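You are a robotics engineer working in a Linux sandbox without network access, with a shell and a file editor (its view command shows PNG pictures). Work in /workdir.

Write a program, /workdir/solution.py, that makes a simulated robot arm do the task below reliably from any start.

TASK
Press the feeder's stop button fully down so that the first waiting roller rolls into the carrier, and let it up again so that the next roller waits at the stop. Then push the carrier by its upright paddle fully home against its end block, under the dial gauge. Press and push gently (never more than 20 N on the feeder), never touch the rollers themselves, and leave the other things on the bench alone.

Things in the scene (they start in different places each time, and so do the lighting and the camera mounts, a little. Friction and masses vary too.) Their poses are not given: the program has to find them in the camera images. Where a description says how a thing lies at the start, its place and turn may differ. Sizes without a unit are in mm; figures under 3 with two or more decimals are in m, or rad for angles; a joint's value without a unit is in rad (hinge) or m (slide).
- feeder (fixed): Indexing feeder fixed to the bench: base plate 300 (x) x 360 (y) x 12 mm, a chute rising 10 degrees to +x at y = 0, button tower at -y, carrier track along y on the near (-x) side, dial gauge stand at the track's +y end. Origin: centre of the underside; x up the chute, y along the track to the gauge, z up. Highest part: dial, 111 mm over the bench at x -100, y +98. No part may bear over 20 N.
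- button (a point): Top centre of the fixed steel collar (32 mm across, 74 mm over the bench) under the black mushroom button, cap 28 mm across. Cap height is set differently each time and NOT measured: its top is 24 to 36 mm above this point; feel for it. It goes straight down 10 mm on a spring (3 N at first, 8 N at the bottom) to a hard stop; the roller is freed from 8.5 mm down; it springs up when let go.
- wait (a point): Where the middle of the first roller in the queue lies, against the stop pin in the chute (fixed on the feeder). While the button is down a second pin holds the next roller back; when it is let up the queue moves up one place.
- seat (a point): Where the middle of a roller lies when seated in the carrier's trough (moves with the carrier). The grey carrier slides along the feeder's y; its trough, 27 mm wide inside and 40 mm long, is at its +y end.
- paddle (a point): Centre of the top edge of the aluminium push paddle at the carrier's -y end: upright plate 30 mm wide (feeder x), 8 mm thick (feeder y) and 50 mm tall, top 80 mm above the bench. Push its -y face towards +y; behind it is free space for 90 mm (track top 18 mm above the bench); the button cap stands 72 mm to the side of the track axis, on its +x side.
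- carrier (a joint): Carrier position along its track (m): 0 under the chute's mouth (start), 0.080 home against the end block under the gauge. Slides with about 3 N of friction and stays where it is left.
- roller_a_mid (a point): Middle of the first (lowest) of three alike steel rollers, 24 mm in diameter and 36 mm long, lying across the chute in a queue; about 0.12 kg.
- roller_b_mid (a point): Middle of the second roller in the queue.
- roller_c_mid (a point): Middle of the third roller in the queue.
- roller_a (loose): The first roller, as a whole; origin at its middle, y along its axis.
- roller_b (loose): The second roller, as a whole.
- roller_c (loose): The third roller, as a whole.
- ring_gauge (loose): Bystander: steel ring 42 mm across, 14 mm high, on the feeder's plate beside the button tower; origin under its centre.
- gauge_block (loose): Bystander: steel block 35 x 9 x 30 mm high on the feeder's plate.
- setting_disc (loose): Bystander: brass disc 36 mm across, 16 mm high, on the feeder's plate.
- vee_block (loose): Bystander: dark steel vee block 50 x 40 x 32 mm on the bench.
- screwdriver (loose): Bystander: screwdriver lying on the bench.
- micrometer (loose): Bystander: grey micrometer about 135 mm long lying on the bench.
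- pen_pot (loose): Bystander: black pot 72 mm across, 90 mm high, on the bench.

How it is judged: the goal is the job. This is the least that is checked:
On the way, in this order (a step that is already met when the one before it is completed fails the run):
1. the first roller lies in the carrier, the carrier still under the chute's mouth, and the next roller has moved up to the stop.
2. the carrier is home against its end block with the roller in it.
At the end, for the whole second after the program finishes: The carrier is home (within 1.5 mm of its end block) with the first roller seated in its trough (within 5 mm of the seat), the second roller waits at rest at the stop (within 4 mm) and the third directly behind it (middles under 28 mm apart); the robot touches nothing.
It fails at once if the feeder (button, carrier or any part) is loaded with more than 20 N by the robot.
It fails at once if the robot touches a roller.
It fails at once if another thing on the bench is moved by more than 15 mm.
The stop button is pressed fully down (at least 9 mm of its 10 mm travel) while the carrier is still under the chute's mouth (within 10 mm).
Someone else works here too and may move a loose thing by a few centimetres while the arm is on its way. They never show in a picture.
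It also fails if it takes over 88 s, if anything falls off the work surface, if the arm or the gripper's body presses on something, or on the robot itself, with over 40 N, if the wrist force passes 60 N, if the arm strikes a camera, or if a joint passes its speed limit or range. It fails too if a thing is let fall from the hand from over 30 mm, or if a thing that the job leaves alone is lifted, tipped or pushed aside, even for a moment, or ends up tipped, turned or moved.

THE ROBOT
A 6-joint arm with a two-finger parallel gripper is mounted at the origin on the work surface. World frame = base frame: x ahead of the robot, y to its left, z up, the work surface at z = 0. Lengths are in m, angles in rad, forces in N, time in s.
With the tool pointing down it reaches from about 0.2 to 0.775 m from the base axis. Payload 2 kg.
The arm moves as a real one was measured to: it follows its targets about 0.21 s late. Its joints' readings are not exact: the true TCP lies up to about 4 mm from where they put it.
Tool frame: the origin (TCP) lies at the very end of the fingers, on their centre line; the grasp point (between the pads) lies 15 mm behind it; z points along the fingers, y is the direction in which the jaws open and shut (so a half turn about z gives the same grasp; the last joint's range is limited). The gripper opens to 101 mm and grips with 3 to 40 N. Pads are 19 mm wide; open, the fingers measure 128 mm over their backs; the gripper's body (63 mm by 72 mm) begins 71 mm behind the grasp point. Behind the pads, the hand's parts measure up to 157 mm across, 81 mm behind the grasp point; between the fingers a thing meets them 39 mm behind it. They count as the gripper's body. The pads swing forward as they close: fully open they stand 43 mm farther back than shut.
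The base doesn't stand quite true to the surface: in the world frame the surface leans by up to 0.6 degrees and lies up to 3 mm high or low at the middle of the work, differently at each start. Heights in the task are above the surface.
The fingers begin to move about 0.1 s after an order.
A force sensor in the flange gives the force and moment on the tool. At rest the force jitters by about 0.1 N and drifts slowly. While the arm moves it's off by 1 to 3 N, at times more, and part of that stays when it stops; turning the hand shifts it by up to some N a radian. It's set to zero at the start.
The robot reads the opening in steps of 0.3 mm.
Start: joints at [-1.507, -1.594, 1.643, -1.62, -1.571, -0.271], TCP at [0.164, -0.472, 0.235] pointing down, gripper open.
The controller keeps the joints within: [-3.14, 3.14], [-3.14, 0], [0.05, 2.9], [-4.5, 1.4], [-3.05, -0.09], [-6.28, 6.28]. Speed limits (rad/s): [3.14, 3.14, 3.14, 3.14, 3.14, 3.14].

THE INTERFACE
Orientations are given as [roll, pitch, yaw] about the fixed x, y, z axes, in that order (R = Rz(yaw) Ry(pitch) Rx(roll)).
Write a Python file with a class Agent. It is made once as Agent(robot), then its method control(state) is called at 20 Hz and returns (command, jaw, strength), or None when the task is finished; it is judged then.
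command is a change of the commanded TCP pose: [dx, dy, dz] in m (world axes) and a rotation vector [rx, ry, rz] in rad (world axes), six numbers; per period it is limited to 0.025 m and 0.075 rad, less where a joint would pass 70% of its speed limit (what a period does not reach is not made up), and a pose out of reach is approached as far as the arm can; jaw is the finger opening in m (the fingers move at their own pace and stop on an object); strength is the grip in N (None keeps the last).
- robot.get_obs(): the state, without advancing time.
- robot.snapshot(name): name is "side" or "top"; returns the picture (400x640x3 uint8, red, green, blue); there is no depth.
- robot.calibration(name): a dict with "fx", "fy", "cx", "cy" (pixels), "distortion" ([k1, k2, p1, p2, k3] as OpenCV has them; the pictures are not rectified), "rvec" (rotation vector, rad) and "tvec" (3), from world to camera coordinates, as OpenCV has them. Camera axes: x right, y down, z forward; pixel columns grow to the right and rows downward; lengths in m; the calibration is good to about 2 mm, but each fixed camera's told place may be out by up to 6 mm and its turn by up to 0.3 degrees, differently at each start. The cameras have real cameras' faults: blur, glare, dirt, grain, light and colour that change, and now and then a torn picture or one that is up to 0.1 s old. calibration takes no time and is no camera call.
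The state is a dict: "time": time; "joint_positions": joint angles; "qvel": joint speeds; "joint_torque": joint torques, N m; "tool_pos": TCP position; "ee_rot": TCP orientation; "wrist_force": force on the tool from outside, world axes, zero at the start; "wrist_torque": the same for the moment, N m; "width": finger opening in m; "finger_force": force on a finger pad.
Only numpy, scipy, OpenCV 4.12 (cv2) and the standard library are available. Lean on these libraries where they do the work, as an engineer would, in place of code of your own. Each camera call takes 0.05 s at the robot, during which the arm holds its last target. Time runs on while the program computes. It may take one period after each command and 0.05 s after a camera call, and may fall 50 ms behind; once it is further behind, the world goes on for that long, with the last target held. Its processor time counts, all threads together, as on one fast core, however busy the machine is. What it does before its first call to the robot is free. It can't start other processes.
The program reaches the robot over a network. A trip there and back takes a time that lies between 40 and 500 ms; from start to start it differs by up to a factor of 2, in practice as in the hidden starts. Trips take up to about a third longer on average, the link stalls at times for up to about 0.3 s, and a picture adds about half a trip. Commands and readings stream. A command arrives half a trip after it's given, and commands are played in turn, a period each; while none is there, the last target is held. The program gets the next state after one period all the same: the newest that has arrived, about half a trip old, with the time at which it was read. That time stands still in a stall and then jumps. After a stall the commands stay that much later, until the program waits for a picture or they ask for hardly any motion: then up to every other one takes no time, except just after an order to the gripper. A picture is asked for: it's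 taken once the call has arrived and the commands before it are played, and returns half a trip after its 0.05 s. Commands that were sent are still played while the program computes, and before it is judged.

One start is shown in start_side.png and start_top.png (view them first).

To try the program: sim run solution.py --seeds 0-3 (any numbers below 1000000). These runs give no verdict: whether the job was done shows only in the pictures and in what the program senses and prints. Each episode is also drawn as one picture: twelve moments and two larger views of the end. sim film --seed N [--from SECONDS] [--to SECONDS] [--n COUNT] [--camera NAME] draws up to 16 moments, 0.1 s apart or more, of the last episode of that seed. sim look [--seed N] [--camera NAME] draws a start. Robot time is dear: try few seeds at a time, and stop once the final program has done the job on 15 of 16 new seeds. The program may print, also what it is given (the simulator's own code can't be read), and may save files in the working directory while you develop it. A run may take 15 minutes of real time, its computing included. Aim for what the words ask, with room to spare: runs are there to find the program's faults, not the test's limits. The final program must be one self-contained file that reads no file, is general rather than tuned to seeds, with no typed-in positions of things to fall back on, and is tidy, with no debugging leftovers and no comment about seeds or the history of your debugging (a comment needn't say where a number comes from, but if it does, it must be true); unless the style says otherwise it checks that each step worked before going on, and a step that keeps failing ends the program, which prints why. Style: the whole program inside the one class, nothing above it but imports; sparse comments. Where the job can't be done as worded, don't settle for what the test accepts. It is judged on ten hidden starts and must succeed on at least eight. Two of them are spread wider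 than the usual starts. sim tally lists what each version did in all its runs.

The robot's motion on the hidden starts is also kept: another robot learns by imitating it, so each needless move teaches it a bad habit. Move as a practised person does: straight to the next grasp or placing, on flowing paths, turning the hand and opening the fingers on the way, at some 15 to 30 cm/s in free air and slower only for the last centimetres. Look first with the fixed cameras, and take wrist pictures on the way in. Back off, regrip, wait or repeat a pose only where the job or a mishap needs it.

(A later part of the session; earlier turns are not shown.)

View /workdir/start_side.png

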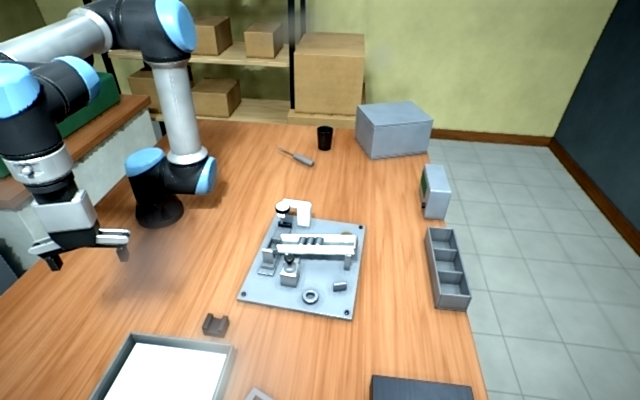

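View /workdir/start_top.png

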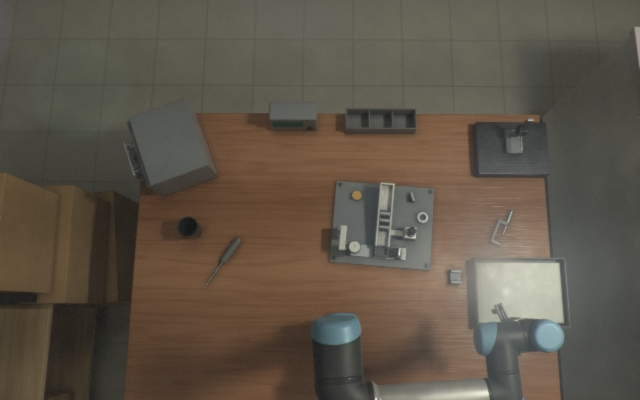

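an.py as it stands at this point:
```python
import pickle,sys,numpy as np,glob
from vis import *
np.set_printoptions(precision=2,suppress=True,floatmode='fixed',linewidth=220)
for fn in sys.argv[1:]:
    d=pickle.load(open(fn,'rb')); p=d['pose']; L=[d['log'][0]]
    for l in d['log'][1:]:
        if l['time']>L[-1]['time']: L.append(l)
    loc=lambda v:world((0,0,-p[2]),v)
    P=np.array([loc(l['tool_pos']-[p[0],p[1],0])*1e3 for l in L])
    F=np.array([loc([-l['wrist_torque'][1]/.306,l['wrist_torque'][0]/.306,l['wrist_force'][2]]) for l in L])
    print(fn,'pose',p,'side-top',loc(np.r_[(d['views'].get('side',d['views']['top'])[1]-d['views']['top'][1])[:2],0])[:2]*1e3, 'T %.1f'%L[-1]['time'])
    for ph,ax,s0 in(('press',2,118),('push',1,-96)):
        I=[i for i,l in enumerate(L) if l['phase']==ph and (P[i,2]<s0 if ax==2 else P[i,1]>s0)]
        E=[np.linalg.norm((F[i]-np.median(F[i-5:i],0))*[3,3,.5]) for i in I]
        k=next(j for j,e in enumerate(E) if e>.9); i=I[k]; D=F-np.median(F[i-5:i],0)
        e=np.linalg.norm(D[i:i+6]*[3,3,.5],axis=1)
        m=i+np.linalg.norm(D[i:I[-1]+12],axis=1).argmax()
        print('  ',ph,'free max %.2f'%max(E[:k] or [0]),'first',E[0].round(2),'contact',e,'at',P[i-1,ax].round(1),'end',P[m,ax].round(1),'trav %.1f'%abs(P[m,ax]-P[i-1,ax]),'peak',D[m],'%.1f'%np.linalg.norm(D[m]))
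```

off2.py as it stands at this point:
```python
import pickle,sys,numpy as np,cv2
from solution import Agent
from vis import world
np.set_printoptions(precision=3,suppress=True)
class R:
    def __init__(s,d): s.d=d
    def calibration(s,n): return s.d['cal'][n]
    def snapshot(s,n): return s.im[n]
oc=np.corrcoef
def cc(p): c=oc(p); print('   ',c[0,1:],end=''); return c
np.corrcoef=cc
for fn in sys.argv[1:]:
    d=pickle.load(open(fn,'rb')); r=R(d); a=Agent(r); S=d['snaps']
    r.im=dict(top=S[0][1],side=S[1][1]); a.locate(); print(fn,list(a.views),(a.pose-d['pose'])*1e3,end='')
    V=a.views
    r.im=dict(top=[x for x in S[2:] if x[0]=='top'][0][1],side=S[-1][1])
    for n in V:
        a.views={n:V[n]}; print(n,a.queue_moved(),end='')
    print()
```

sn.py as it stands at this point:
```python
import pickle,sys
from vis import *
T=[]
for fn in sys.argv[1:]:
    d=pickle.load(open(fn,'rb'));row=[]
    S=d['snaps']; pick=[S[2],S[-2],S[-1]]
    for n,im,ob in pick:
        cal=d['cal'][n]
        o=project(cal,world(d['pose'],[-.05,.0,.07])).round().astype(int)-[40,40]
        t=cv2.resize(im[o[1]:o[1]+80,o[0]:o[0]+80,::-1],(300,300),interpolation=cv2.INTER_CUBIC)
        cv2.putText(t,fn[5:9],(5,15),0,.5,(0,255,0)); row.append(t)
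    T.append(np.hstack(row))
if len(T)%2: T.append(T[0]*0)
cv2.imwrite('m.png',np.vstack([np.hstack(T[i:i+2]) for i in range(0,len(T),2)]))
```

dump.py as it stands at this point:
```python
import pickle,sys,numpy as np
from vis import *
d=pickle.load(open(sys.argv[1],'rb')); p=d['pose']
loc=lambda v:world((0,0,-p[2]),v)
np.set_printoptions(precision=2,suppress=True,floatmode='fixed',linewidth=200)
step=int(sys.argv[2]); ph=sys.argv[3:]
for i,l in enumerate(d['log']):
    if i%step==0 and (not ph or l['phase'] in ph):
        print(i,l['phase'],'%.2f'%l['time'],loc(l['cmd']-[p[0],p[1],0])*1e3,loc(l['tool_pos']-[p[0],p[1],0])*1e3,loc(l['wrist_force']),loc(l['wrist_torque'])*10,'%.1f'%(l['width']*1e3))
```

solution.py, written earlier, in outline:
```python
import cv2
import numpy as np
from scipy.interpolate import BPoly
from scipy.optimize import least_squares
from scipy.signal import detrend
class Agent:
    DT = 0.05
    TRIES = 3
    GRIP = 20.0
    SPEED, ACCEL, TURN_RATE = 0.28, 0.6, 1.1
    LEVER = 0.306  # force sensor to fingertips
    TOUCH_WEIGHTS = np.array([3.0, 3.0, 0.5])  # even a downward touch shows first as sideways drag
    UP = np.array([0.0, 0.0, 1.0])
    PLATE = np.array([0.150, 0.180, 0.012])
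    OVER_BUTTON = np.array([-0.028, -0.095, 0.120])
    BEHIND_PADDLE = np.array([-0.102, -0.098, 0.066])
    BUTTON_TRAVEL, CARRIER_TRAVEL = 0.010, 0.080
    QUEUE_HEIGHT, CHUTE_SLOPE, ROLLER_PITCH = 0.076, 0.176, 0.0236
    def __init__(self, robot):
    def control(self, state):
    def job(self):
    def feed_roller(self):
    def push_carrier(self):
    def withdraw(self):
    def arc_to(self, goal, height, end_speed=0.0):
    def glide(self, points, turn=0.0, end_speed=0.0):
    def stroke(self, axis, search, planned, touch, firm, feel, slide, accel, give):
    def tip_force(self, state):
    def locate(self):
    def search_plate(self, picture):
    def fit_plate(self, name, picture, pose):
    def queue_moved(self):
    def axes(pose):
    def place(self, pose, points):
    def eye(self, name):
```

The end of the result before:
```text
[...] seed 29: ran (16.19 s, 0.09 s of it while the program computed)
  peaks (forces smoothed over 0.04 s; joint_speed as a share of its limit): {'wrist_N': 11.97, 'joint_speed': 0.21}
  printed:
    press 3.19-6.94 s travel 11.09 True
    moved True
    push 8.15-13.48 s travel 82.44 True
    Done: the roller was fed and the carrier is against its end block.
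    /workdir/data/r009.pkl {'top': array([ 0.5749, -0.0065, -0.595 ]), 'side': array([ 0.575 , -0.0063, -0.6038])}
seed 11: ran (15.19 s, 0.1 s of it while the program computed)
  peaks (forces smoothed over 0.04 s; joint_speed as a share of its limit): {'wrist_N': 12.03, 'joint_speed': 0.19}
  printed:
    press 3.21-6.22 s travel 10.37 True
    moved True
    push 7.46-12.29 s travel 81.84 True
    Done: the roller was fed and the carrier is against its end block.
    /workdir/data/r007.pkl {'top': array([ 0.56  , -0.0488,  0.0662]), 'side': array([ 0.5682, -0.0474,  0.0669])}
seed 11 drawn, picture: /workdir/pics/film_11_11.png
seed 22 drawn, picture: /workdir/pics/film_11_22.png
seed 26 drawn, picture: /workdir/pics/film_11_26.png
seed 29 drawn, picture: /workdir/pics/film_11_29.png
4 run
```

```bash
cd /workdir; python3 an.py data/r00[789].pkl data/r010.pkl; python3 off2.py data/r00[789].pkl data/r010.pkl; python3 sn.py data/r00[789].pkl data/r010.pkl; python3 dump.py data/r010.pkl 3 press
cat > off3.py <<'E'
import pickle,numpy as np,cv2
from solution import Agent
d=pickle.load(open('data/r004.pkl','rb'))
class R:
    def calibration(s,n): return d['cal'][n]
a=Agent(R());T=[];P=[]
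g=np.stack(np.meshgrid(np.arange(.18,-.18,-.004),np.arange(.2,-.2,-.004),.012,indexing='ij'),-1)[:,:,0]
for s in range(120):
    im=cv2.imread(f'looks/top_{s}.png')[...,::-1].copy()
    c=a.search_plate(im);p=a.fit_plate('top',im,c)
    if p is None: print('none',s);p=c
    P.append(p);T.append(a.sample('top',im,p,g)[...,::-1])
print(np.min(P,0),np.max(P,0))
cv2.imwrite('m2.png',np.vstack([np.hstack(T[i:i+15]) for i in range(0,120,15)]))
E
python3 off3.py
```

View /workdir/m.png

View /workdir/m2.png

```text
data/r007.pkl pose [ 0.57 -0.05  0.07] side-top [8.31 0.76] T 13.0
   press free max 0.41 first 0.37 contact [0.94 2.31 2.66 3.13 3.44 3.62] at 105.2 end 93.9 trav 11.3 peak [-4.10  0.69 11.98] 12.7
   push free max 0.32 first 0.23 contact [13.15 10.84 10.76 10.71 10.87 10.88] at -78.7 end 3.2 trav 81.9 peak [ 2.63 -9.21 -4.29] 10.5
data/r008.pkl pose [0.51 0.01 0.67] side-top [ 3.45 -7.51] T 13.6
   press free max 0.54 first 0.26 contact [1.29 2.11 2.64 2.96 3.27 3.57] at 98.5 end 87.6 trav 10.8 peak [-2.78  2.31 11.28] 11.9
   push free max 0.45 first 0.12 contact [11.58 10.65 10.66 10.65 10.53 10.67] at -81.1 end -0.3 trav 80.8 peak [  0.84 -10.53  -5.82] 12.1
data/r009.pkl pose [ 0.57 -0.01 -0.59] side-top [-0.08  0.22] T 14.2
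   press free max 0.58 first 0.07 contact [1.98 2.83 3.71 4.35 4.66 5.52] at 105.5 end 94.4 trav 11.1 peak [-4.28 -3.03 11.36] 12.5
   push free max 0.51 first 0.38 contact [11.80 10.40 10.27 10.35 10.25 10.31] at -75.8 end 6.8 trav 82.5 peak [-0.04 -9.44  0.53] 9.5
data/r010.pkl pose [0.60 0.02 0.61] side-top [1.21 6.43] T 14.2
   press free max 0.37 first 0.16 contact [2.10 2.43 2.99 3.18 3.35 3.76] at 104.3 end 93.3 trav 10.9 peak [-3.41  2.18 10.76] 11.5
   push free max 0.69 first 0.17 contact [11.12 11.07 10.62 10.74 10.77 10.58] at -80.7 end 0.6 trav 81.3 peak [  1.26 -10.03  -3.33] 10.6
data/r007.pkl ['top', 'side'] [0. 0. 0.]    [0.563 0.866]top True    [0.55  0.723]side None
data/r008.pkl ['top', 'side'] [0. 0. 0.]    [0.72  0.919]top True    [0.647 0.901]side True
data/r009.pkl ['top', 'side'] [0. 0. 0.]    [0.776 0.941]top True    [0.331 0.977]side True
data/r010.pkl ['top', 'side'] [0. 0. 0.]    [0.783 0.993]top True    [0.731 0.979]side True
60 press 3.75 [-28.00 -95.00 117.90] [-51.86 -98.17 161.38] [ 2.82 -1.42  0.47] [-0.04 -1.77 -0.96] -0.0
63 press 3.94 [-28.00 -95.00 115.80] [-33.31 -95.77 139.79] [ 1.93 -1.07 -0.24] [-0.23 -0.99 -0.62] -0.0
66 press 4.09 [-28.00 -95.00 113.70] [-29.36 -95.14 126.44] [ 1.79 -1.83  0.74] [ 0.07 -0.85 -0.83] -0.0
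69 press 4.24 [-28.00 -95.00 111.60] [-28.33 -95.01 120.35] [ 1.57 -1.46  0.57] [-0.12 -0.49 -0.77] -0.0
72 press 4.39 [-28.00 -95.00 109.50] [-28.09 -95.00 117.24] [ 1.47 -1.77  0.84] [-0.10 -0.56 -0.85] -0.0
75 press 4.53 [-28.00 -95.00 107.40] [-28.02 -95.00 115.15] [ 1.84 -0.82  0.15] [-0.13 -0.30 -0.64] -0.0
78 press 4.67 [-28.00 -95.00 105.30] [-28.01 -95.00 112.98] [ 1.22 -0.78  0.58] [-0.07 -0.39 -0.44] -0.0
81 press 4.69 [-28.00 -95.00 103.34] [-28.00 -95.00 112.75] [ 1.41 -1.10  0.62] [-0.10 -0.49 -0.56] -0.0
84 press 4.99 [-28.00 -95.00 102.07] [-28.02 -94.99 108.64] [ 1.82 -1.19  0.45] [-0.15 -0.48 -0.80] -0.0
87 press 5.15 [-28.00 -95.00 100.16] [-28.01 -94.99 107.68] [ 2.01 -1.06  0.28] [-0.16 -0.50 -0.72] -0.0
90 press 5.29 [-28.00 -95.00  98.06] [-28.00 -95.02 106.71] [ 1.36 -1.76  0.19] [-0.17 -0.42 -0.70] -0.0
93 press 5.45 [-28.00 -95.00  96.00] [-28.00 -95.01 104.86] [ 1.45 -1.32  0.99] [-0.07 -0.49 -0.66] -0.0
96 press 5.59 [-28.00 -95.00  94.35] [-27.99 -95.06 103.41] [ 1.27 -1.21  2.82] [ 0.89  1.05 -0.85] 0.0
99 press 5.74 [-28.00 -95.00  93.73] [-27.98 -95.08 101.95] [ 0.93 -1.42  3.53] [ 1.33  2.00 -0.88] 0.0
102 press 5.89 [-28.00 -95.00  93.52] [-27.98 -95.11 100.10] [ 0.51 -1.07  3.82] [ 1.86  3.06 -0.76] 0.0
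105 press 6.03 [-28.00 -95.00  93.33] [-27.99 -95.13  98.34] [-0.19 -0.40  4.44] [ 2.33  3.98 -0.61] 0.0
108 press 6.06 [-28.00 -95.00  93.27] [-27.98 -95.14  97.92] [-0.42 -0.31  4.76] [ 2.47  4.06 -0.67] 0.0
111 press 6.34 [-28.00 -95.00  93.13] [-27.97 -95.22  95.00] [ 0.01 -0.04  7.72] [ 4.19  6.15 -0.84] 0.0
114 press 6.49 [-28.00 -95.00  93.03] [-27.96 -95.23  94.35] [-0.35  0.29  8.22] [ 4.43  6.65 -0.73] 0.0
117 press 6.62 [-28.00 -95.00  92.92] [-27.95 -95.24  94.04] [-0.43 -0.44  8.13] [ 3.90  6.06 -0.83] 0.0
120 press 6.80 [-28.00 -95.00  92.83] [-27.94 -95.26  93.85] [-0.45 -0.17  8.32] [ 4.32  6.45 -0.93] 0.0
123 press 6.95 [-28.00 -95.00  92.73] [-27.94 -95.25  93.71] [-0.16 -0.06  8.14] [ 4.31  6.50 -0.92] 0.0
126 press 7.09 [-28.00 -95.00  92.63] [-27.93 -95.26  93.64] [-0.31  0.06  8.26] [ 4.38  6.57 -0.90] 0.0
129 press 7.25 [-28.00 -95.00  92.53] [-27.94 -95.26  93.53] [-0.42 -0.01  8.25] [ 4.39  6.74 -0.90] 0.0
132 press 7.25 [-28.00 -95.00  92.53] [-27.94 -95.26  93.53] [-0.42 -0.01  8.25] [ 4.39  6.74 -0.90] 0.0
135 press 7.54 [-28.00 -95.00  92.45] [-27.93 -95.29  93.43] [-1.17  0.43  9.25] [ 5.11  7.91 -0.78] 0.0
138 press 7.70 [-28.00 -95.00  92.37] [-27.92 -95.31  93.42] [-1.10  0.54  9.82] [ 5.51  8.44 -0.68] 0.0
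141 press 7.84 [-28.00 -95.00  92.31] [-27.92 -95.33  93.38] [-0.94  0.84 10.21] [ 5.82  8.76 -0.67] 0.0
[ 0.47984841 -0.18561768 -0.61988251] [0.68668083 0.23948012 0.70314132]
```

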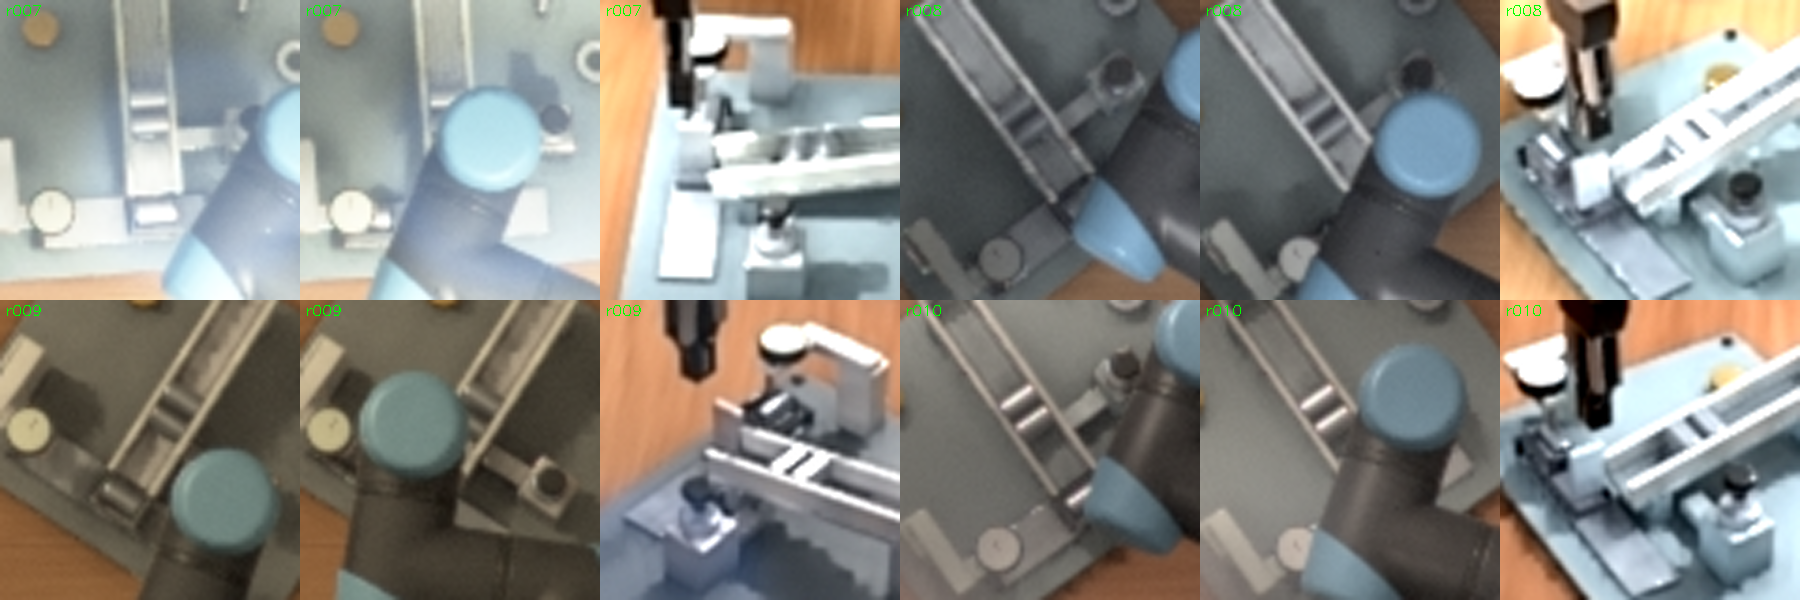

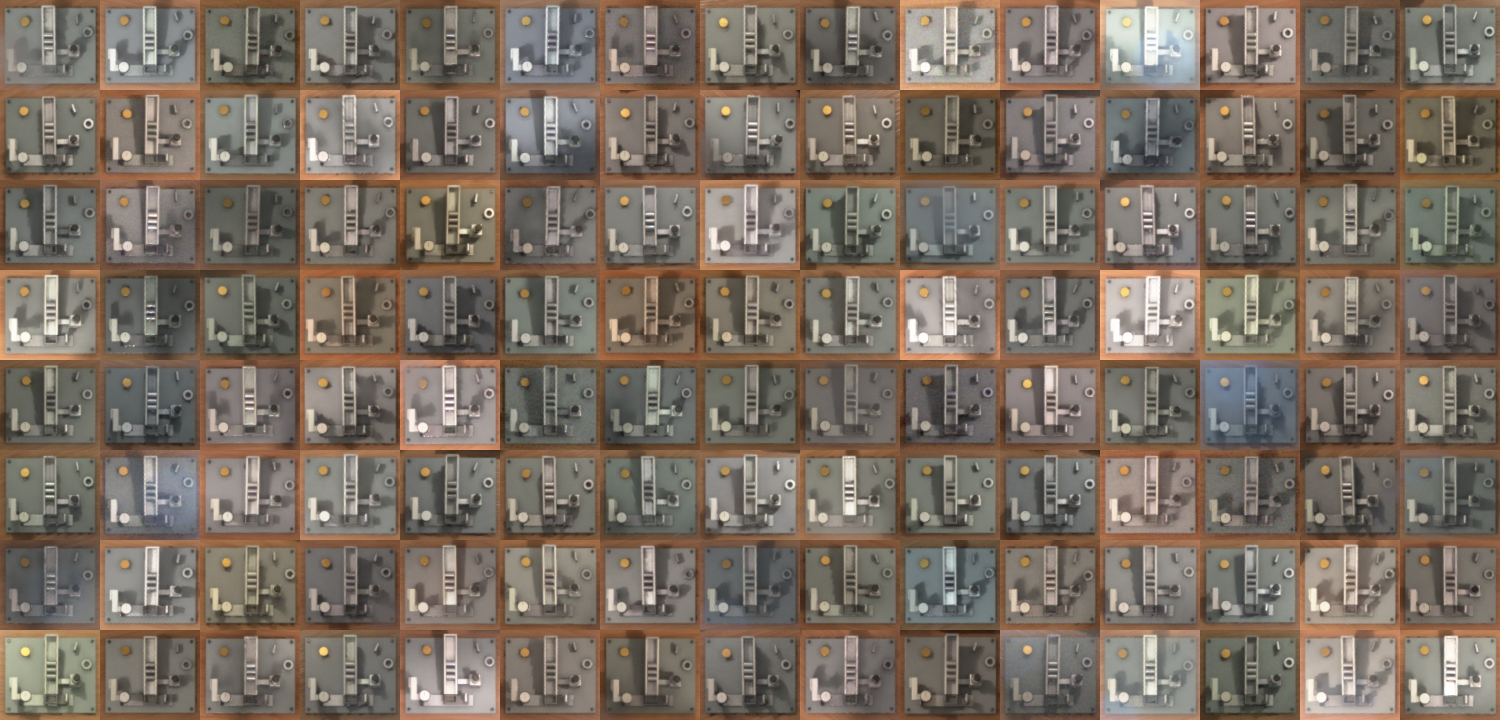

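```bash
cd /workdir; cat solution.py tail.txt > fault.py; cat >> fault.py <<'E'
    n=0
    def locate(s):
        super().locate(); s.n+=1; print('locate',s.pose)
        if s.n==1: s.pose[:2]+=0.038*s.axes(s.pose)[0,:2]
    def push_carrier(s):
        s.pose[:2]-=0.036*s.axes(s.pose)[0,:2]
        yield from super().push_carrier()
E
sim run fault.py --seeds 7; python3 sn.py $(ls data/r*.pkl | tail -1)
```

```bash
cd /workdir; cat solution.py
```

```text
seed 7: ran (34.43 s, 0.22 s of it while the program computed)
  peaks (forces smoothed over 0.04 s; joint_speed as a share of its limit): {'wrist_N': 11.28, 'joint_speed': 0.23}
  printed:
    locate [ 0.55802266 -0.01257407 -0.13001966]
    press 3.10-6.06 s travel 0.00 False
    moved False
    locate [ 0.55820496 -0.01208815 -0.13081481]
    press 12.72-16.05 s travel 10.86 True
    moved True
    push 19.10-21.10 s travel 0.00 False
    locate [ 0.55813458 -0.01251052 -0.13018609]
    push 27.47-31.74 s travel 81.72 True
    Done: the roller was fed and the carrier is against its end block.
    /workdir/data/r011.pkl {'top': array([ 0.5611, -0.0151, -0.1302]), 'side': array([ 0.5564, -0.0089, -0.1274])}
seed 7 drawn, picture: /workdir/pics/film_12_7.png
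1 run
```

```text
import cv2
import numpy as np
from scipy.interpolate import BPoly
from scipy.optimize import least_squares
from scipy.signal import detrend


class Agent:
    """Presses the feeder's button, then pushes its carrier home, both with the shut fingertips."""

    DT = 0.05
    TRIES = 3
    GRIP = 20.0
    SPEED, ACCEL, TURN_RATE = 0.28, 0.6, 1.1
    LEVER = 0.306  # force sensor to fingertips
    TOUCH_WEIGHTS = np.array([3.0, 3.0, 0.5])  # even a downward touch shows first as sideways drag
    UP = np.array([0.0, 0.0, 1.0])

    # Feeder geometry and hand stations, in the feeder's own frame.
    PLATE = np.array([0.150, 0.180, 0.012])
    OVER_BUTTON = np.array([-0.028, -0.095, 0.120])
    BEHIND_PADDLE = np.array([-0.102, -0.098, 0.066])
    BUTTON_TRAVEL, CARRIER_TRAVEL = 0.010, 0.080
    QUEUE_HEIGHT, CHUTE_SLOPE, ROLLER_PITCH = 0.076, 0.176, 0.0236

    def __init__(self, robot):
        self.robot = robot
        self.cameras = {name: robot.calibration(name) for name in ("top", "side")}
        self.history = []
        self.steps = self.job()

    def control(self, state):
        if not self.history:
            self.home = self.target = np.array(state["tool_pos"])
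            self.yaw = state["ee_rot"][2]
        self.fresh = not self.history or state["time"] > self.history[-1]["time"]
        if self.fresh:
            self.history.append(state)
        try:
            target, yaw = next(self.steps)
        except StopIteration:
            return None
        except RuntimeError as why:
            print("Stopped:", why)
            return None
        command = np.r_[target - self.target, 0.0, 0.0, yaw - self.yaw]
        self.target, self.yaw = target, yaw
        return command, 0.0, self.GRIP

    # The job

    def job(self):
        self.locate()
        yield from self.feed_roller()
        yield from self.push_carrier()
        print("Done: the roller was fed and the carrier is against its end block.")

    def feed_roller(self):
        for _ in range(self.TRIES):
            yield from self.arc_to(self.place(self.pose, self.OVER_BUTTON), 0.19, end_speed=0.02)
            travel, firm = yield from self.stroke(
                -self.UP, search=0.034, planned=self.BUTTON_TRAVEL + 0.0005, touch=1.0, firm=9.6,
                feel=0.014, slide=0.014, accel=0.04, give=0.00015)
            pressed = firm and travel > self.BUTTON_TRAVEL - 0.0007
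            if pressed:
                yield from self.arc_to(self.place(self.pose, self.BEHIND_PADDLE), self.target[2] + 0.033)
                why = "the button went down but the queue did not move"
            else:
                yield from self.withdraw()
                why = f"the button did not reach its stop (travel {travel * 1e3:.1f} mm)"
            moved = self.queue_moved()
            if moved or (pressed and moved is None):
                return
            if not pressed:
                self.locate()
        raise RuntimeError(why)

    def push_carrier(self):
        pushed = 0.0
        for _ in range(self.TRIES):
            along = self.axes(self.pose)[1]
            start = self.place(self.pose, self.BEHIND_PADDLE) + pushed * along
            if np.linalg.norm(start - self.target) > 0.001:
                yield from self.arc_to(start, 0.15)
            travel, firm = yield from self.stroke(
                along, search=0.045, planned=self.CARRIER_TRAVEL - pushed, touch=2.5, firm=6.5,
                feel=0.028, slide=0.08, accel=0.2, give=0.00028)
            pushed += travel
            clear = self.target - 0.012 * along
            yield from self.glide([clear, clear + 0.06 * self.UP])
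            if firm and pushed > self.CARRIER_TRAVEL - 0.001:
                return
            if not travel:
                yield from self.withdraw()
                self.locate()
        raise RuntimeError(f"the carrier did not reach its end block (pushed {pushed * 1e3:.0f} mm)")

    # Motion

    def withdraw(self):
        yield from self.arc_to(self.home, self.home[2])

    def arc_to(self, goal, height, end_speed=0.0):
        """Rises, crosses and comes down on the goal in one curve, squaring the jaws to the track."""
        rise = np.r_[self.target[:2], max(height, self.target[2])]
        above = np.r_[goal[:2], height]
        swing = np.arctan2(goal[1], goal[0]) - np.arctan2(self.target[1], self.target[0])
        turn = self.pose[2] - self.yaw
        turn -= np.pi * np.round((turn - swing / 2) / np.pi)
        yield from self.glide([rise, rise, above, above, goal], turn, end_speed)

    def glide(self, points, turn=0.0, end_speed=0.0):
        """Follows a Bezier curve from the present target, as fast as speed and acceleration allow."""
        curve = BPoly(np.array([self.target, *points])[:, None], [0, 1])(np.linspace(0, 1, 600))
        arc = np.r_[0, np.cumsum(np.linalg.norm(np.diff(curve, axis=0), axis=1))]
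        s, ds = np.linspace(0, arc[-1], 200, retstep=True)
        path = np.column_stack([np.interp(s, arc, c) for c in curve.T])
        yaws = self.yaw + turn * np.sin(np.pi / 2 * s / s[-1]) ** 2
        bend = np.linalg.norm(np.gradient(np.gradient(path, ds, axis=0), ds, axis=0), axis=1)
        v = np.minimum(np.sqrt(self.ACCEL / (bend + 1e-9)), self.SPEED)
        v = np.minimum(v, self.TURN_RATE / (np.abs(np.gradient(yaws, ds)) + 1e-9))
        v[0], v[-1] = 0.0, end_speed
        v = np.sqrt(v ** 2 + 2 * self.ACCEL * np.abs(s[:, None] - s)).min(axis=1)
        times = np.r_[0, np.cumsum(2 * ds / (v[1:] + v[:-1]))]
        for t in np.linspace(0, times[-1], int(np.ceil(times[-1] / self.DT)) + 1)[1:]:
            yield np.array([np.interp(t, times, c) for c in path.T]), np.interp(t, times, yaws)

    def stroke(self, axis, search, planned, touch, firm, feel, slide, accel, give):
        """Feels along `axis` for a sliding part and drives it onto its hard stop.

        Force readings come too late to brake on. So the target moves freely only up to `planned`
        beyond the last place felt to be free, and from there creeps at `give` m/s per missing newton.
        Returns the part's travel and whether the load became `firm`.
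        """
        origin, first = self.target, len(self.history) - 6
        free, sent, speed = 5, 0.0, min(feel, 0.02)
        for _ in range(int(20 / self.DT)):
            states = self.history[first:]
            s = np.array([np.dot(state["tool_pos"] - origin, axis) for state in states])
            force = np.array([self.tip_force(state) for state in states])
            force -= np.median(force[free - 4:free + 1], axis=0)
            load = -force @ axis
            # The cumulative sum is lowest at the last free sample, whatever single readings do.
            excess = np.cumsum(np.linalg.norm(force * self.TOUCH_WEIGHTS, axis=1) - touch)
            clear = max(np.count_nonzero(s < 0.002) - 1, 5)
            free = clear + excess[clear:].argmin()
            touching = excess[-1] - excess[free] > 2 * touch
            contact = max(s[free], 0.0)
            travel = s[-1] - contact if touching else 0.0
            if touching and load[-3:].mean() > firm:
                return travel, True
            if contact > search or (touching and s[-1] > s[free + 1] + planned + 0.005):
                break
            room = max(contact + planned - sent, 0.0)
            speed = min(speed + accel * self.DT, slide if touching else feel,
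                        np.sqrt(2 * accel * room), room / self.DT)
            if touching and self.fresh:
                speed = max(speed, give * (firm + 2.2 - load[-2:].mean()))
            sent += speed * self.DT
            yield origin + sent * axis, self.yaw
        return travel, False

    def tip_force(self, state):
        """Force on the fingertips; its level part comes from the wrist's moment, which is far less noisy."""
        moment = state["wrist_torque"]
        return -moment[1] / self.LEVER, moment[0] / self.LEVER, state["wrist_force"][2]

    # Vision

    def locate(self):
        """Finds the feeder in both cameras and blends the two poses by how well each can know it."""
        for _ in range(self.TRIES):
            picture = self.robot.snapshot("top")
            pose = self.fit_plate("top", picture, self.search_plate(picture))
            if pose is not None:
                break
        else:
            raise RuntimeError("the feeder was not found in the top camera")
        self.views = {"top": (picture, pose)}
        for _ in range(2):
            picture = self.robot.snapshot("side")
            second = self.fit_plate("side", picture, pose)
            if second is not None and np.all(np.abs(second - pose) < [0.035, 0.035, 0.04]):
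                self.views["side"] = (picture, second)
                break
        weights, places = [], []
        for name, (_, seen) in self.views.items():
            ray = self.place(seen, np.zeros(3)) - self.eye(name)
            variance = 0.003 ** 2 + 0.0025 ** 2 * (ray @ ray)
            weights.append((np.eye(2) - np.outer(ray[:2], ray[:2]) / (ray @ ray)) / variance)
            places.append(weights[-1] @ seen[:2])
        self.pose = np.r_[np.linalg.solve(sum(weights), sum(places)), pose[2]]

    def search_plate(self, picture):
        """Searches the arm's reach for a plate-sized rectangle that is greyer than its surround."""
        rgb = cv2.GaussianBlur(picture.astype(np.float32), (0, 0), 0.7)
        redness = (rgb[..., 0] - rgb[..., 2]) / (rgb[..., 0] + rgb[..., 2] + 20)
        cell, half = 0.006, 110
        ticks = np.arange(-half, half + 1) * cell
        grid = np.stack(np.meshgrid(ticks, ticks, self.PLATE[2], indexing="ij"), axis=-1)[:, :, 0]
        middle = (0.5, 0.0)
        bench = self.sample("top", redness, (*middle, 0.0), grid)
        a, b = np.round(self.PLATE[:2] / cell).astype(int).tolist()
        found = []
        for yaw in range(-90, 90, 3):  # the carrier track is on the side nearer the robot
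            turned = cv2.warpAffine(bench, cv2.getRotationMatrix2D((half, half), -yaw, 1), bench.shape,
                                    borderMode=cv2.BORDER_REPLICATE)
            sides = []
            for axis, offset, window in ((0, a, (2 * b - 3, 1)), (1, b, (1, 2 * a - 3))):
                step = np.clip(np.roll(turned, -2, axis) - np.roll(turned, 2, axis), -0.15, 0.15)
                step = cv2.blur(step, window)
                sides += [np.roll(step, -offset, axis), -np.roll(step, offset, axis)]
            score = np.mean(sides, axis=0) + np.min(sides, axis=0)
            best = np.unravel_index(score.argmax(), score.shape)
            found.append((score[best], *self.place((*middle, np.radians(yaw)), grid[best])[:2], np.radians(yaw)))
        return np.array(max(found)[1:])

    def fit_plate(self, name, picture, pose):
        """Refines a pose on the plate's outline; None if the outline does not fit."""
        redness = picture[..., 0].astype(np.float32) - picture[..., 2]
        edge, normals = [], []
        for axis, sign in ((0, -1), (0, 1), (1, -1), (1, 1)):
            normal = sign * np.eye(3)[axis]
            hidden_half = name == "side" and normal[1] > 0  # behind the gauge stand
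            run = np.linspace(0.0 if hidden_half else -0.93, 0.93, 30)[:, None] * np.eye(3)[1 - axis]
            facing = (self.eye(name) - self.place(pose, normal * self.PLATE)) @ (normal @ self.axes(pose)) > 0
            edge.append((normal + run + (0 if facing else self.UP)) * self.PLATE)
            normals.append(np.tile(normal, (30, 1)))
        edge, normals = np.vstack(edge), np.vstack(normals)
        # Unknowns: shift in x and y, turn, and the outline's growth by blur.
        design = np.c_[normals[:, :2], np.cross(edge, normals)[:, 2], np.ones(len(edge))]
        for reach in (0.028, 0.008):
            offsets = np.arange(-reach - 0.004, reach + 0.004, 0.0005)
            profiles = self.sample(name, redness, pose, edge[:, None] + normals[:, None] * offsets[:, None])
            slope = cv2.GaussianBlur(np.gradient(profiles, axis=1), (0, 0), sigmaX=4, sigmaY=0.8)[:, 8:-8]
            shift, strength = offsets[8:-8][slope.argmax(axis=1)], slope.max(axis=1)
            weight = np.clip(strength / max(np.median(strength), 1e-3), 0, 1)
            x = least_squares(lambda x: np.r_[weight * (design @ x - shift), x[3]], np.zeros(4),
                              loss="soft_l1", f_scale=0.001).x
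            pose = np.r_[self.place(pose, np.r_[x[:2], 0])[:2], pose[2] + x[2]]
        fits = ((np.abs(design @ x - shift) < 0.004) & (weight > 0.2)).reshape(4, -1).mean(axis=1)
        return pose if fits.mean() > 0.65 and fits.min() > 0.3 and abs(x[3]) < 0.005 else None

    def queue_moved(self):
        """True if the queue is seen one place further down, False if seen unmoved, None if unclear."""
        x, y = np.meshgrid(np.arange(-0.030, 0.060, 0.001), np.linspace(-0.008, 0.008, 7))
        strip = np.stack([x, y, self.QUEUE_HEIGHT + self.CHUTE_SLOPE * x], axis=-1)
        one_up = self.ROLLER_PITCH * np.array([1.0, 0.0, self.CHUTE_SLOPE])
        verdict = None
        for name, (before, pose) in self.views.items():
            looks = ((self.robot.snapshot(name), strip), (before, strip), (before, strip + one_up))
            profiles = [detrend(self.sample(name, picture, pose, at).mean(axis=(0, 2))) for picture, at in looks]
            unmoved, moved = np.corrcoef(profiles)[0, 1:]
            if moved > 0.7 and 1 - moved < 0.6 * (1 - unmoved):
                return True
            if unmoved > 0.9 and 1 - unmoved < 0.3 * (1 - moved):
                verdict = False
        return verdict

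    # Geometry

    @staticmethod
    def axes(pose):
        """The feeder's x, y and z axes in the world, as rows."""
        return cv2.Rodrigues(np.array([0.0, 0.0, pose[2]]))[0].T

    def place(self, pose, points):
        return points @ self.axes(pose) + [pose[0], pose[1], 0.0]

    def eye(self, name):
        camera = self.cameras[name]
        return -cv2.Rodrigues(np.array(camera["rvec"]))[0].T @ camera["tvec"]

    def sample(self, name, image, pose, points):
        """Image values at a two-dimensional array of points given in the feeder's frame."""
        camera = self.cameras[name]
        matrix = np.array([[camera["fx"], 0, camera["cx"]], [0, camera["fy"], camera["cy"]], [0, 0, 1]])
        pixels = cv2.projectPoints(self.place(pose, points).reshape(-1, 3), np.array(camera["rvec"]),
                                   np.array(camera["tvec"]), matrix, np.array(camera["distortion"]))[0]
        pixels = pixels.reshape(*points.shape[:2], 2).astype(np.float32)
        return cv2.remap(image, pixels, None, cv2.INTER_LINEAR, borderMode=cv2.BORDER_REPLICATE)
```

```bash
cd /workdir; sim run solution.py --seeds 500-507 | grep -v '^  printed'
cat > ends.py <<'E'
import cv2,sys,glob,numpy as np
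T=[]
for s in range(int(sys.argv[1]),int(sys.argv[2])+1):
    im=cv2.imread(sorted(glob.glob(f'pics/film_*_{s}.png'))[-1])
    t=cv2.resize(im[675+105:675+295,600+205:600+405],None,fx=2.4,fy=2.4,interpolation=cv2.INTER_CUBIC)
    cv2.putText(t,str(s),(5,20),0,.7,(0,255,0),2);T.append(t)
cv2.imwrite('m.png',np.vstack([np.hstack(T[i:i+4]) for i in range(0,len(T),4)]))
E
python3 ends.py 500 507
```

View /workdir/m.png

```text
seed 500: ran (13.57 s)
  peaks (forces smoothed over 0.04 s; joint_speed as a share of its limit): {'wrist_N': 11.15, 'joint_speed': 0.18}
    Done: the roller was fed and the carrier is against its end block.
seed 501: ran (14.93 s)
  peaks (forces smoothed over 0.04 s; joint_speed as a share of its limit): {'wrist_N': 13.09, 'joint_speed': 0.2}
    Done: the roller was fed and the carrier is against its end block.
seed 502: ran (16.46 s)
  peaks (forces smoothed over 0.04 s; joint_speed as a share of its limit): {'wrist_N': 11.51, 'joint_speed': 0.2}
    Done: the roller was fed and the carrier is against its end block.
seed 503: ran (16.58 s)
  peaks (forces smoothed over 0.04 s; joint_speed as a share of its limit): {'wrist_N': 12.75, 'joint_speed': 0.19}
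    Done: the roller was fed and the carrier is against its end block.
seed 504: ran (14.32 s)
  peaks (forces smoothed over 0.04 s; joint_speed as a share of its limit): {'wrist_N': 11.83, 'joint_speed': 0.19}
    Done: the roller was fed and the carrier is against its end block.
seed 505: ran (14.86 s)
  peaks (forces smoothed over 0.04 s; joint_speed as a share of its limit): {'wrist_N': 10.51, 'joint_speed': 0.19}
    Done: the roller was fed and the carrier is against its end block.
seed 506: ran (14.42 s)
  peaks (forces smoothed over 0.04 s; joint_speed as a share of its limit): {'wrist_N': 12.47, 'joint_speed': 0.2}
    Done: the roller was fed and the carrier is against its end block.
seed 507: ran (15.17 s)
  peaks (forces smoothed over 0.04 s; joint_speed as a share of its limit): {'wrist_N': 11.66, 'joint_speed': 0.18}
    Done: the roller was fed and the carrier is against its end block.
seed 500 drawn, picture: /workdir/pics/film_20_500.png
seed 501 drawn, picture: /workdir/pics/film_20_501.png
seed 502 drawn, picture: /workdir/pics/film_20_502.png
seed 503 drawn, picture: /workdir/pics/film_20_503.png
seed 504 drawn, picture: /workdir/pics/film_20_504.png
seed 505 drawn, picture: /workdir/pics/film_20_505.png
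seed 506 drawn, picture: /workdir/pics/film_20_506.png
seed 507 drawn, picture: /workdir/pics/film_20_507.png
8 run
```

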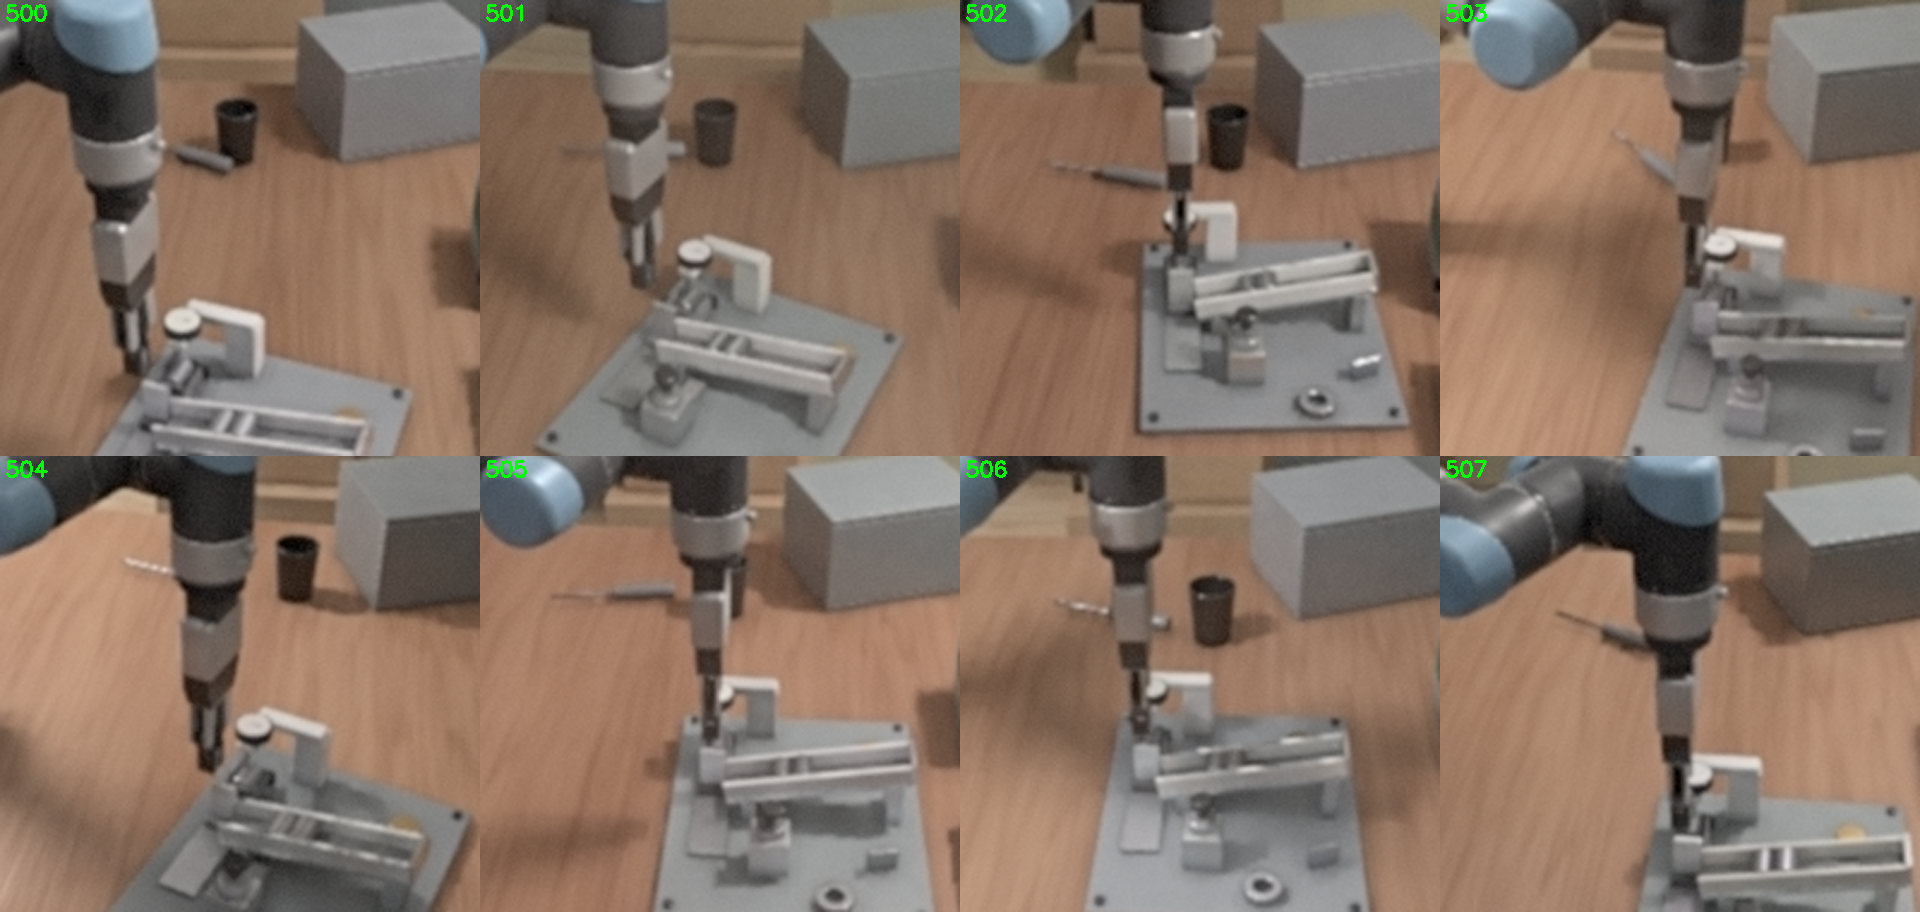

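```bash
cd /workdir; sim run solution.py --seeds 508-515 | grep -v '^  printed\|drawn'; sed -i 's/675+105:675+295/675+135:675+325/' ends.py; python3 ends.py 508 515; sim tally; sim film --seed 510 --from 4 --to 12 --n 12 --camera top
```

View /workdir/m.png

```text
seed 508: ran (15.94 s, 0.05 s of it while the program computed)
  peaks (forces smoothed over 0.04 s; joint_speed as a share of its limit): {'wrist_N': 12.27, 'joint_speed': 0.21}
    Done: the roller was fed and the carrier is against its end block.
seed 509: ran (15.24 s)
  peaks (forces smoothed over 0.04 s; joint_speed as a share of its limit): {'wrist_N': 12.85, 'joint_speed': 0.22}
    Done: the roller was fed and the carrier is against its end block.
seed 510: ran (14.33 s, 0.06 s of it while the program computed)
  peaks (forces smoothed over 0.04 s; joint_speed as a share of its limit): {'wrist_N': 14.29, 'joint_speed': 0.22}
    Done: the roller was fed and the carrier is against its end block.
seed 511: ran (16.45 s, 0.05 s of it while the program computed)
  peaks (forces smoothed over 0.04 s; joint_speed as a share of its limit): {'wrist_N': 11.87, 'joint_speed': 0.18}
    Done: the roller was fed and the carrier is against its end block.
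seed 512: ran (14.74 s)
  peaks (forces smoothed over 0.04 s; joint_speed as a share of its limit): {'wrist_N': 12.82, 'joint_speed': 0.18}
    Done: the roller was fed and the carrier is against its end block.
seed 513: ran (14.42 s)
  peaks (forces smoothed over 0.04 s; joint_speed as a share of its limit): {'wrist_N': 11.19, 'joint_speed': 0.19}
    Done: the roller was fed and the carrier is against its end block.
seed 514: ran (14.36 s)
  peaks (forces smoothed over 0.04 s; joint_speed as a share of its limit): {'wrist_N': 10.63, 'joint_speed': 0.18}
    Done: the roller was fed and the carrier is against its end block.
seed 515: ran (18.55 s)
  peaks (forces smoothed over 0.04 s; joint_speed as a share of its limit): {'wrist_N': 11.1, 'joint_speed': 0.19}
    Done: the roller was fed and the carrier is against its end block.
8 run
version 1, probe.py: 2 runs, on seeds 0-1; peak wrist force 0 N, highest fall 0 mm, largest shift of a thing to be left alone 0 mm
version 2, exp.py: 1 runs, on seeds 1; peak wrist force 16 N, highest fall 2 mm, largest shift of a thing to be left alone 0 mm
version 3, dbg.py: 4 runs, on seeds 2-5; peak wrist force 18 N, highest fall 4 mm, largest shift of a thing to be left alone 0 mm
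version 4, dbg.py: 4 runs, on seeds 11,22,26,29; peak wrist force 12 N, highest fall 4 mm, largest shift of a thing to be left alone 0 mm
version 5, fault.py: 1 runs, on seeds 7; peak wrist force 11 N, highest fall 2 mm, largest shift of a thing to be left alone 0 mm
version 6, solution.py as it stands: 16 runs, on seeds 500-515; peak wrist force 14 N, highest fall 4 mm, largest shift of a thing to be left alone 0 mm
picture: /workdir/pics/part_0_510.png
```

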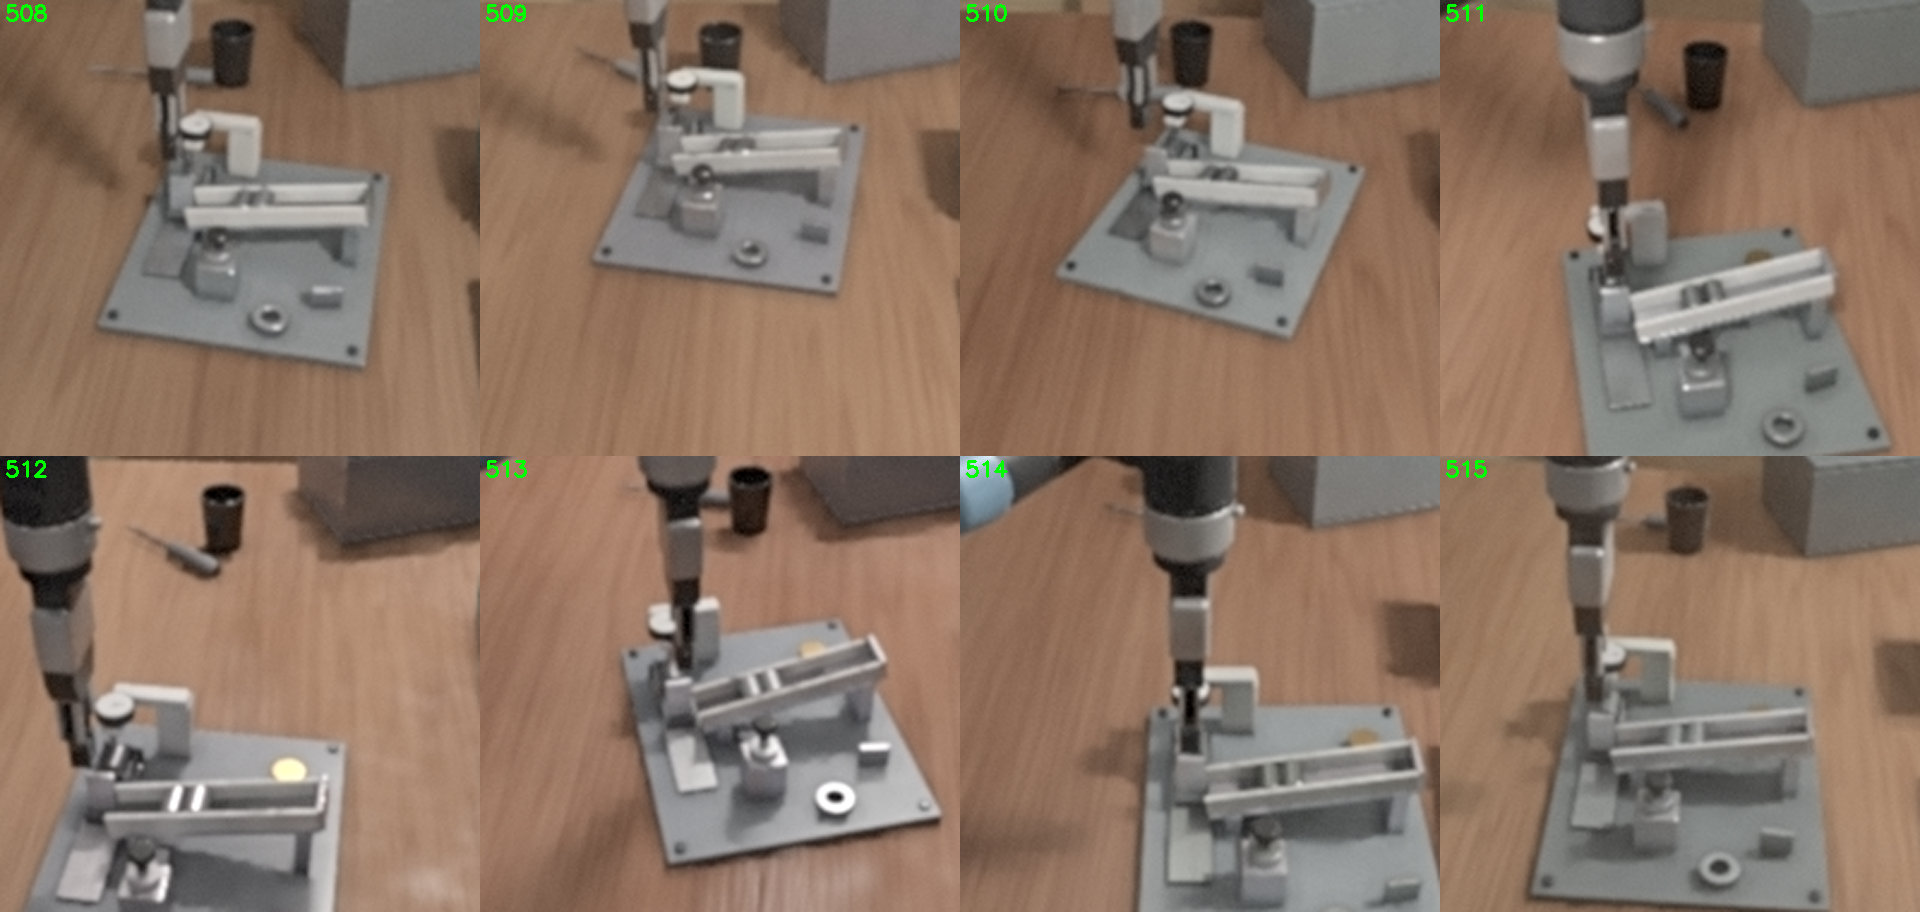

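```bash
cd /workdir; sim film --seed 515 --from 3 --to 18.5 --n 16 --camera top; mkdir -p dev; mv probe.py exp.py dbg.py fault.py vis.py t[1-5].py off*.py an.py sn.py snaps.py dump.py ends.py tail.txt poses.pkl m*.png avg_*.png z_*.png data looks dev/; ls . pics | head -40
```

```text
picture: /workdir/pics/part_1_515.png
.:
dev
pics
solution.py
start_side.png
start_top.png

pics:
film_11_11.png
film_11_22.png
film_11_26.png
film_11_29.png
film_12_7.png
film_20_500.png
film_20_501.png
film_20_502.png
film_20_503.png
film_20_504.png
film_20_505.png
film_20_506.png
film_20_507.png
film_28_508.png
film_28_509.png
film_28_510.png
film_28_511.png
film_28_512.png
film_28_513.png
film_28_514.png
film_28_515.png
film_3_1.png
film_7_2.png
film_7_3.png
film_7_4.png
film_7_5.png
look_1.png
look_2.png
part_0_510.png
part_1_515.png
```

View /workdir/pics/part_1_515.png

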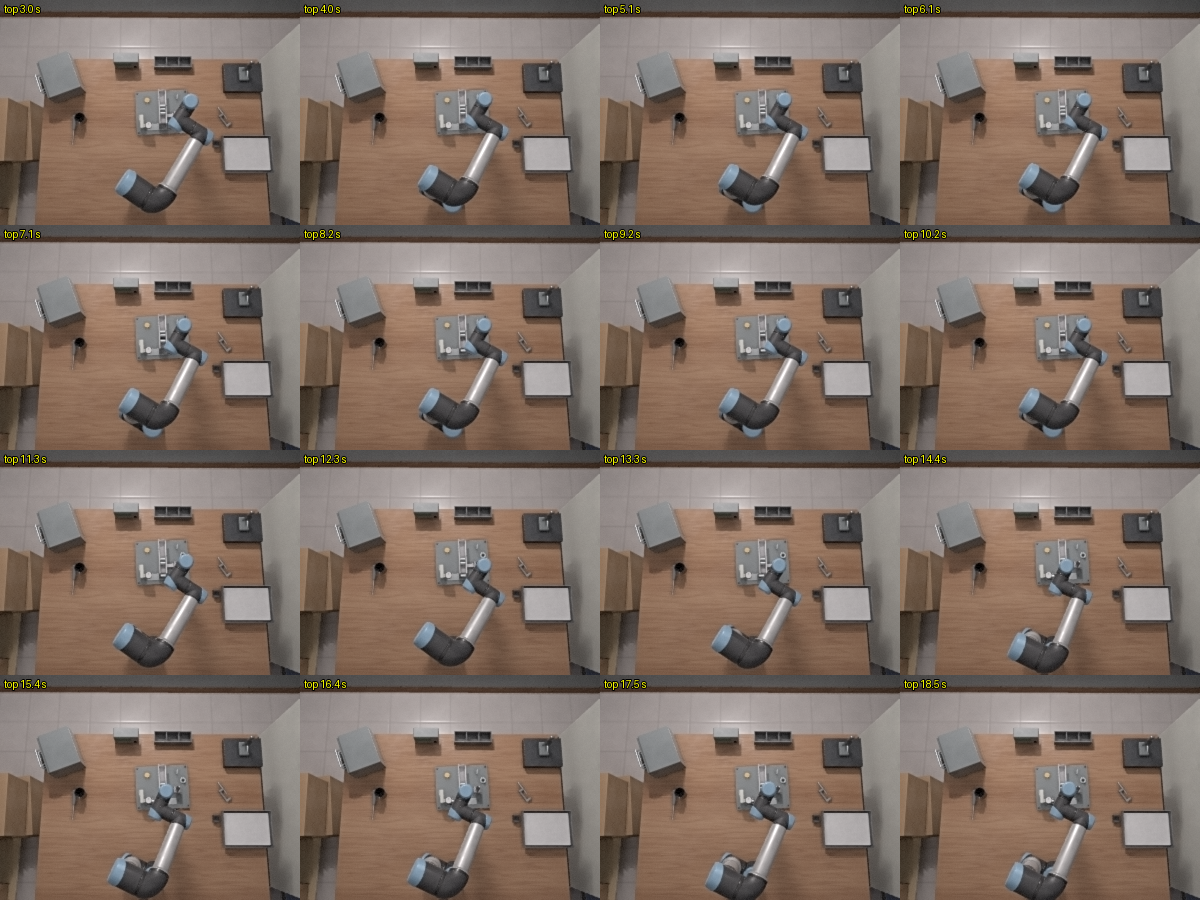

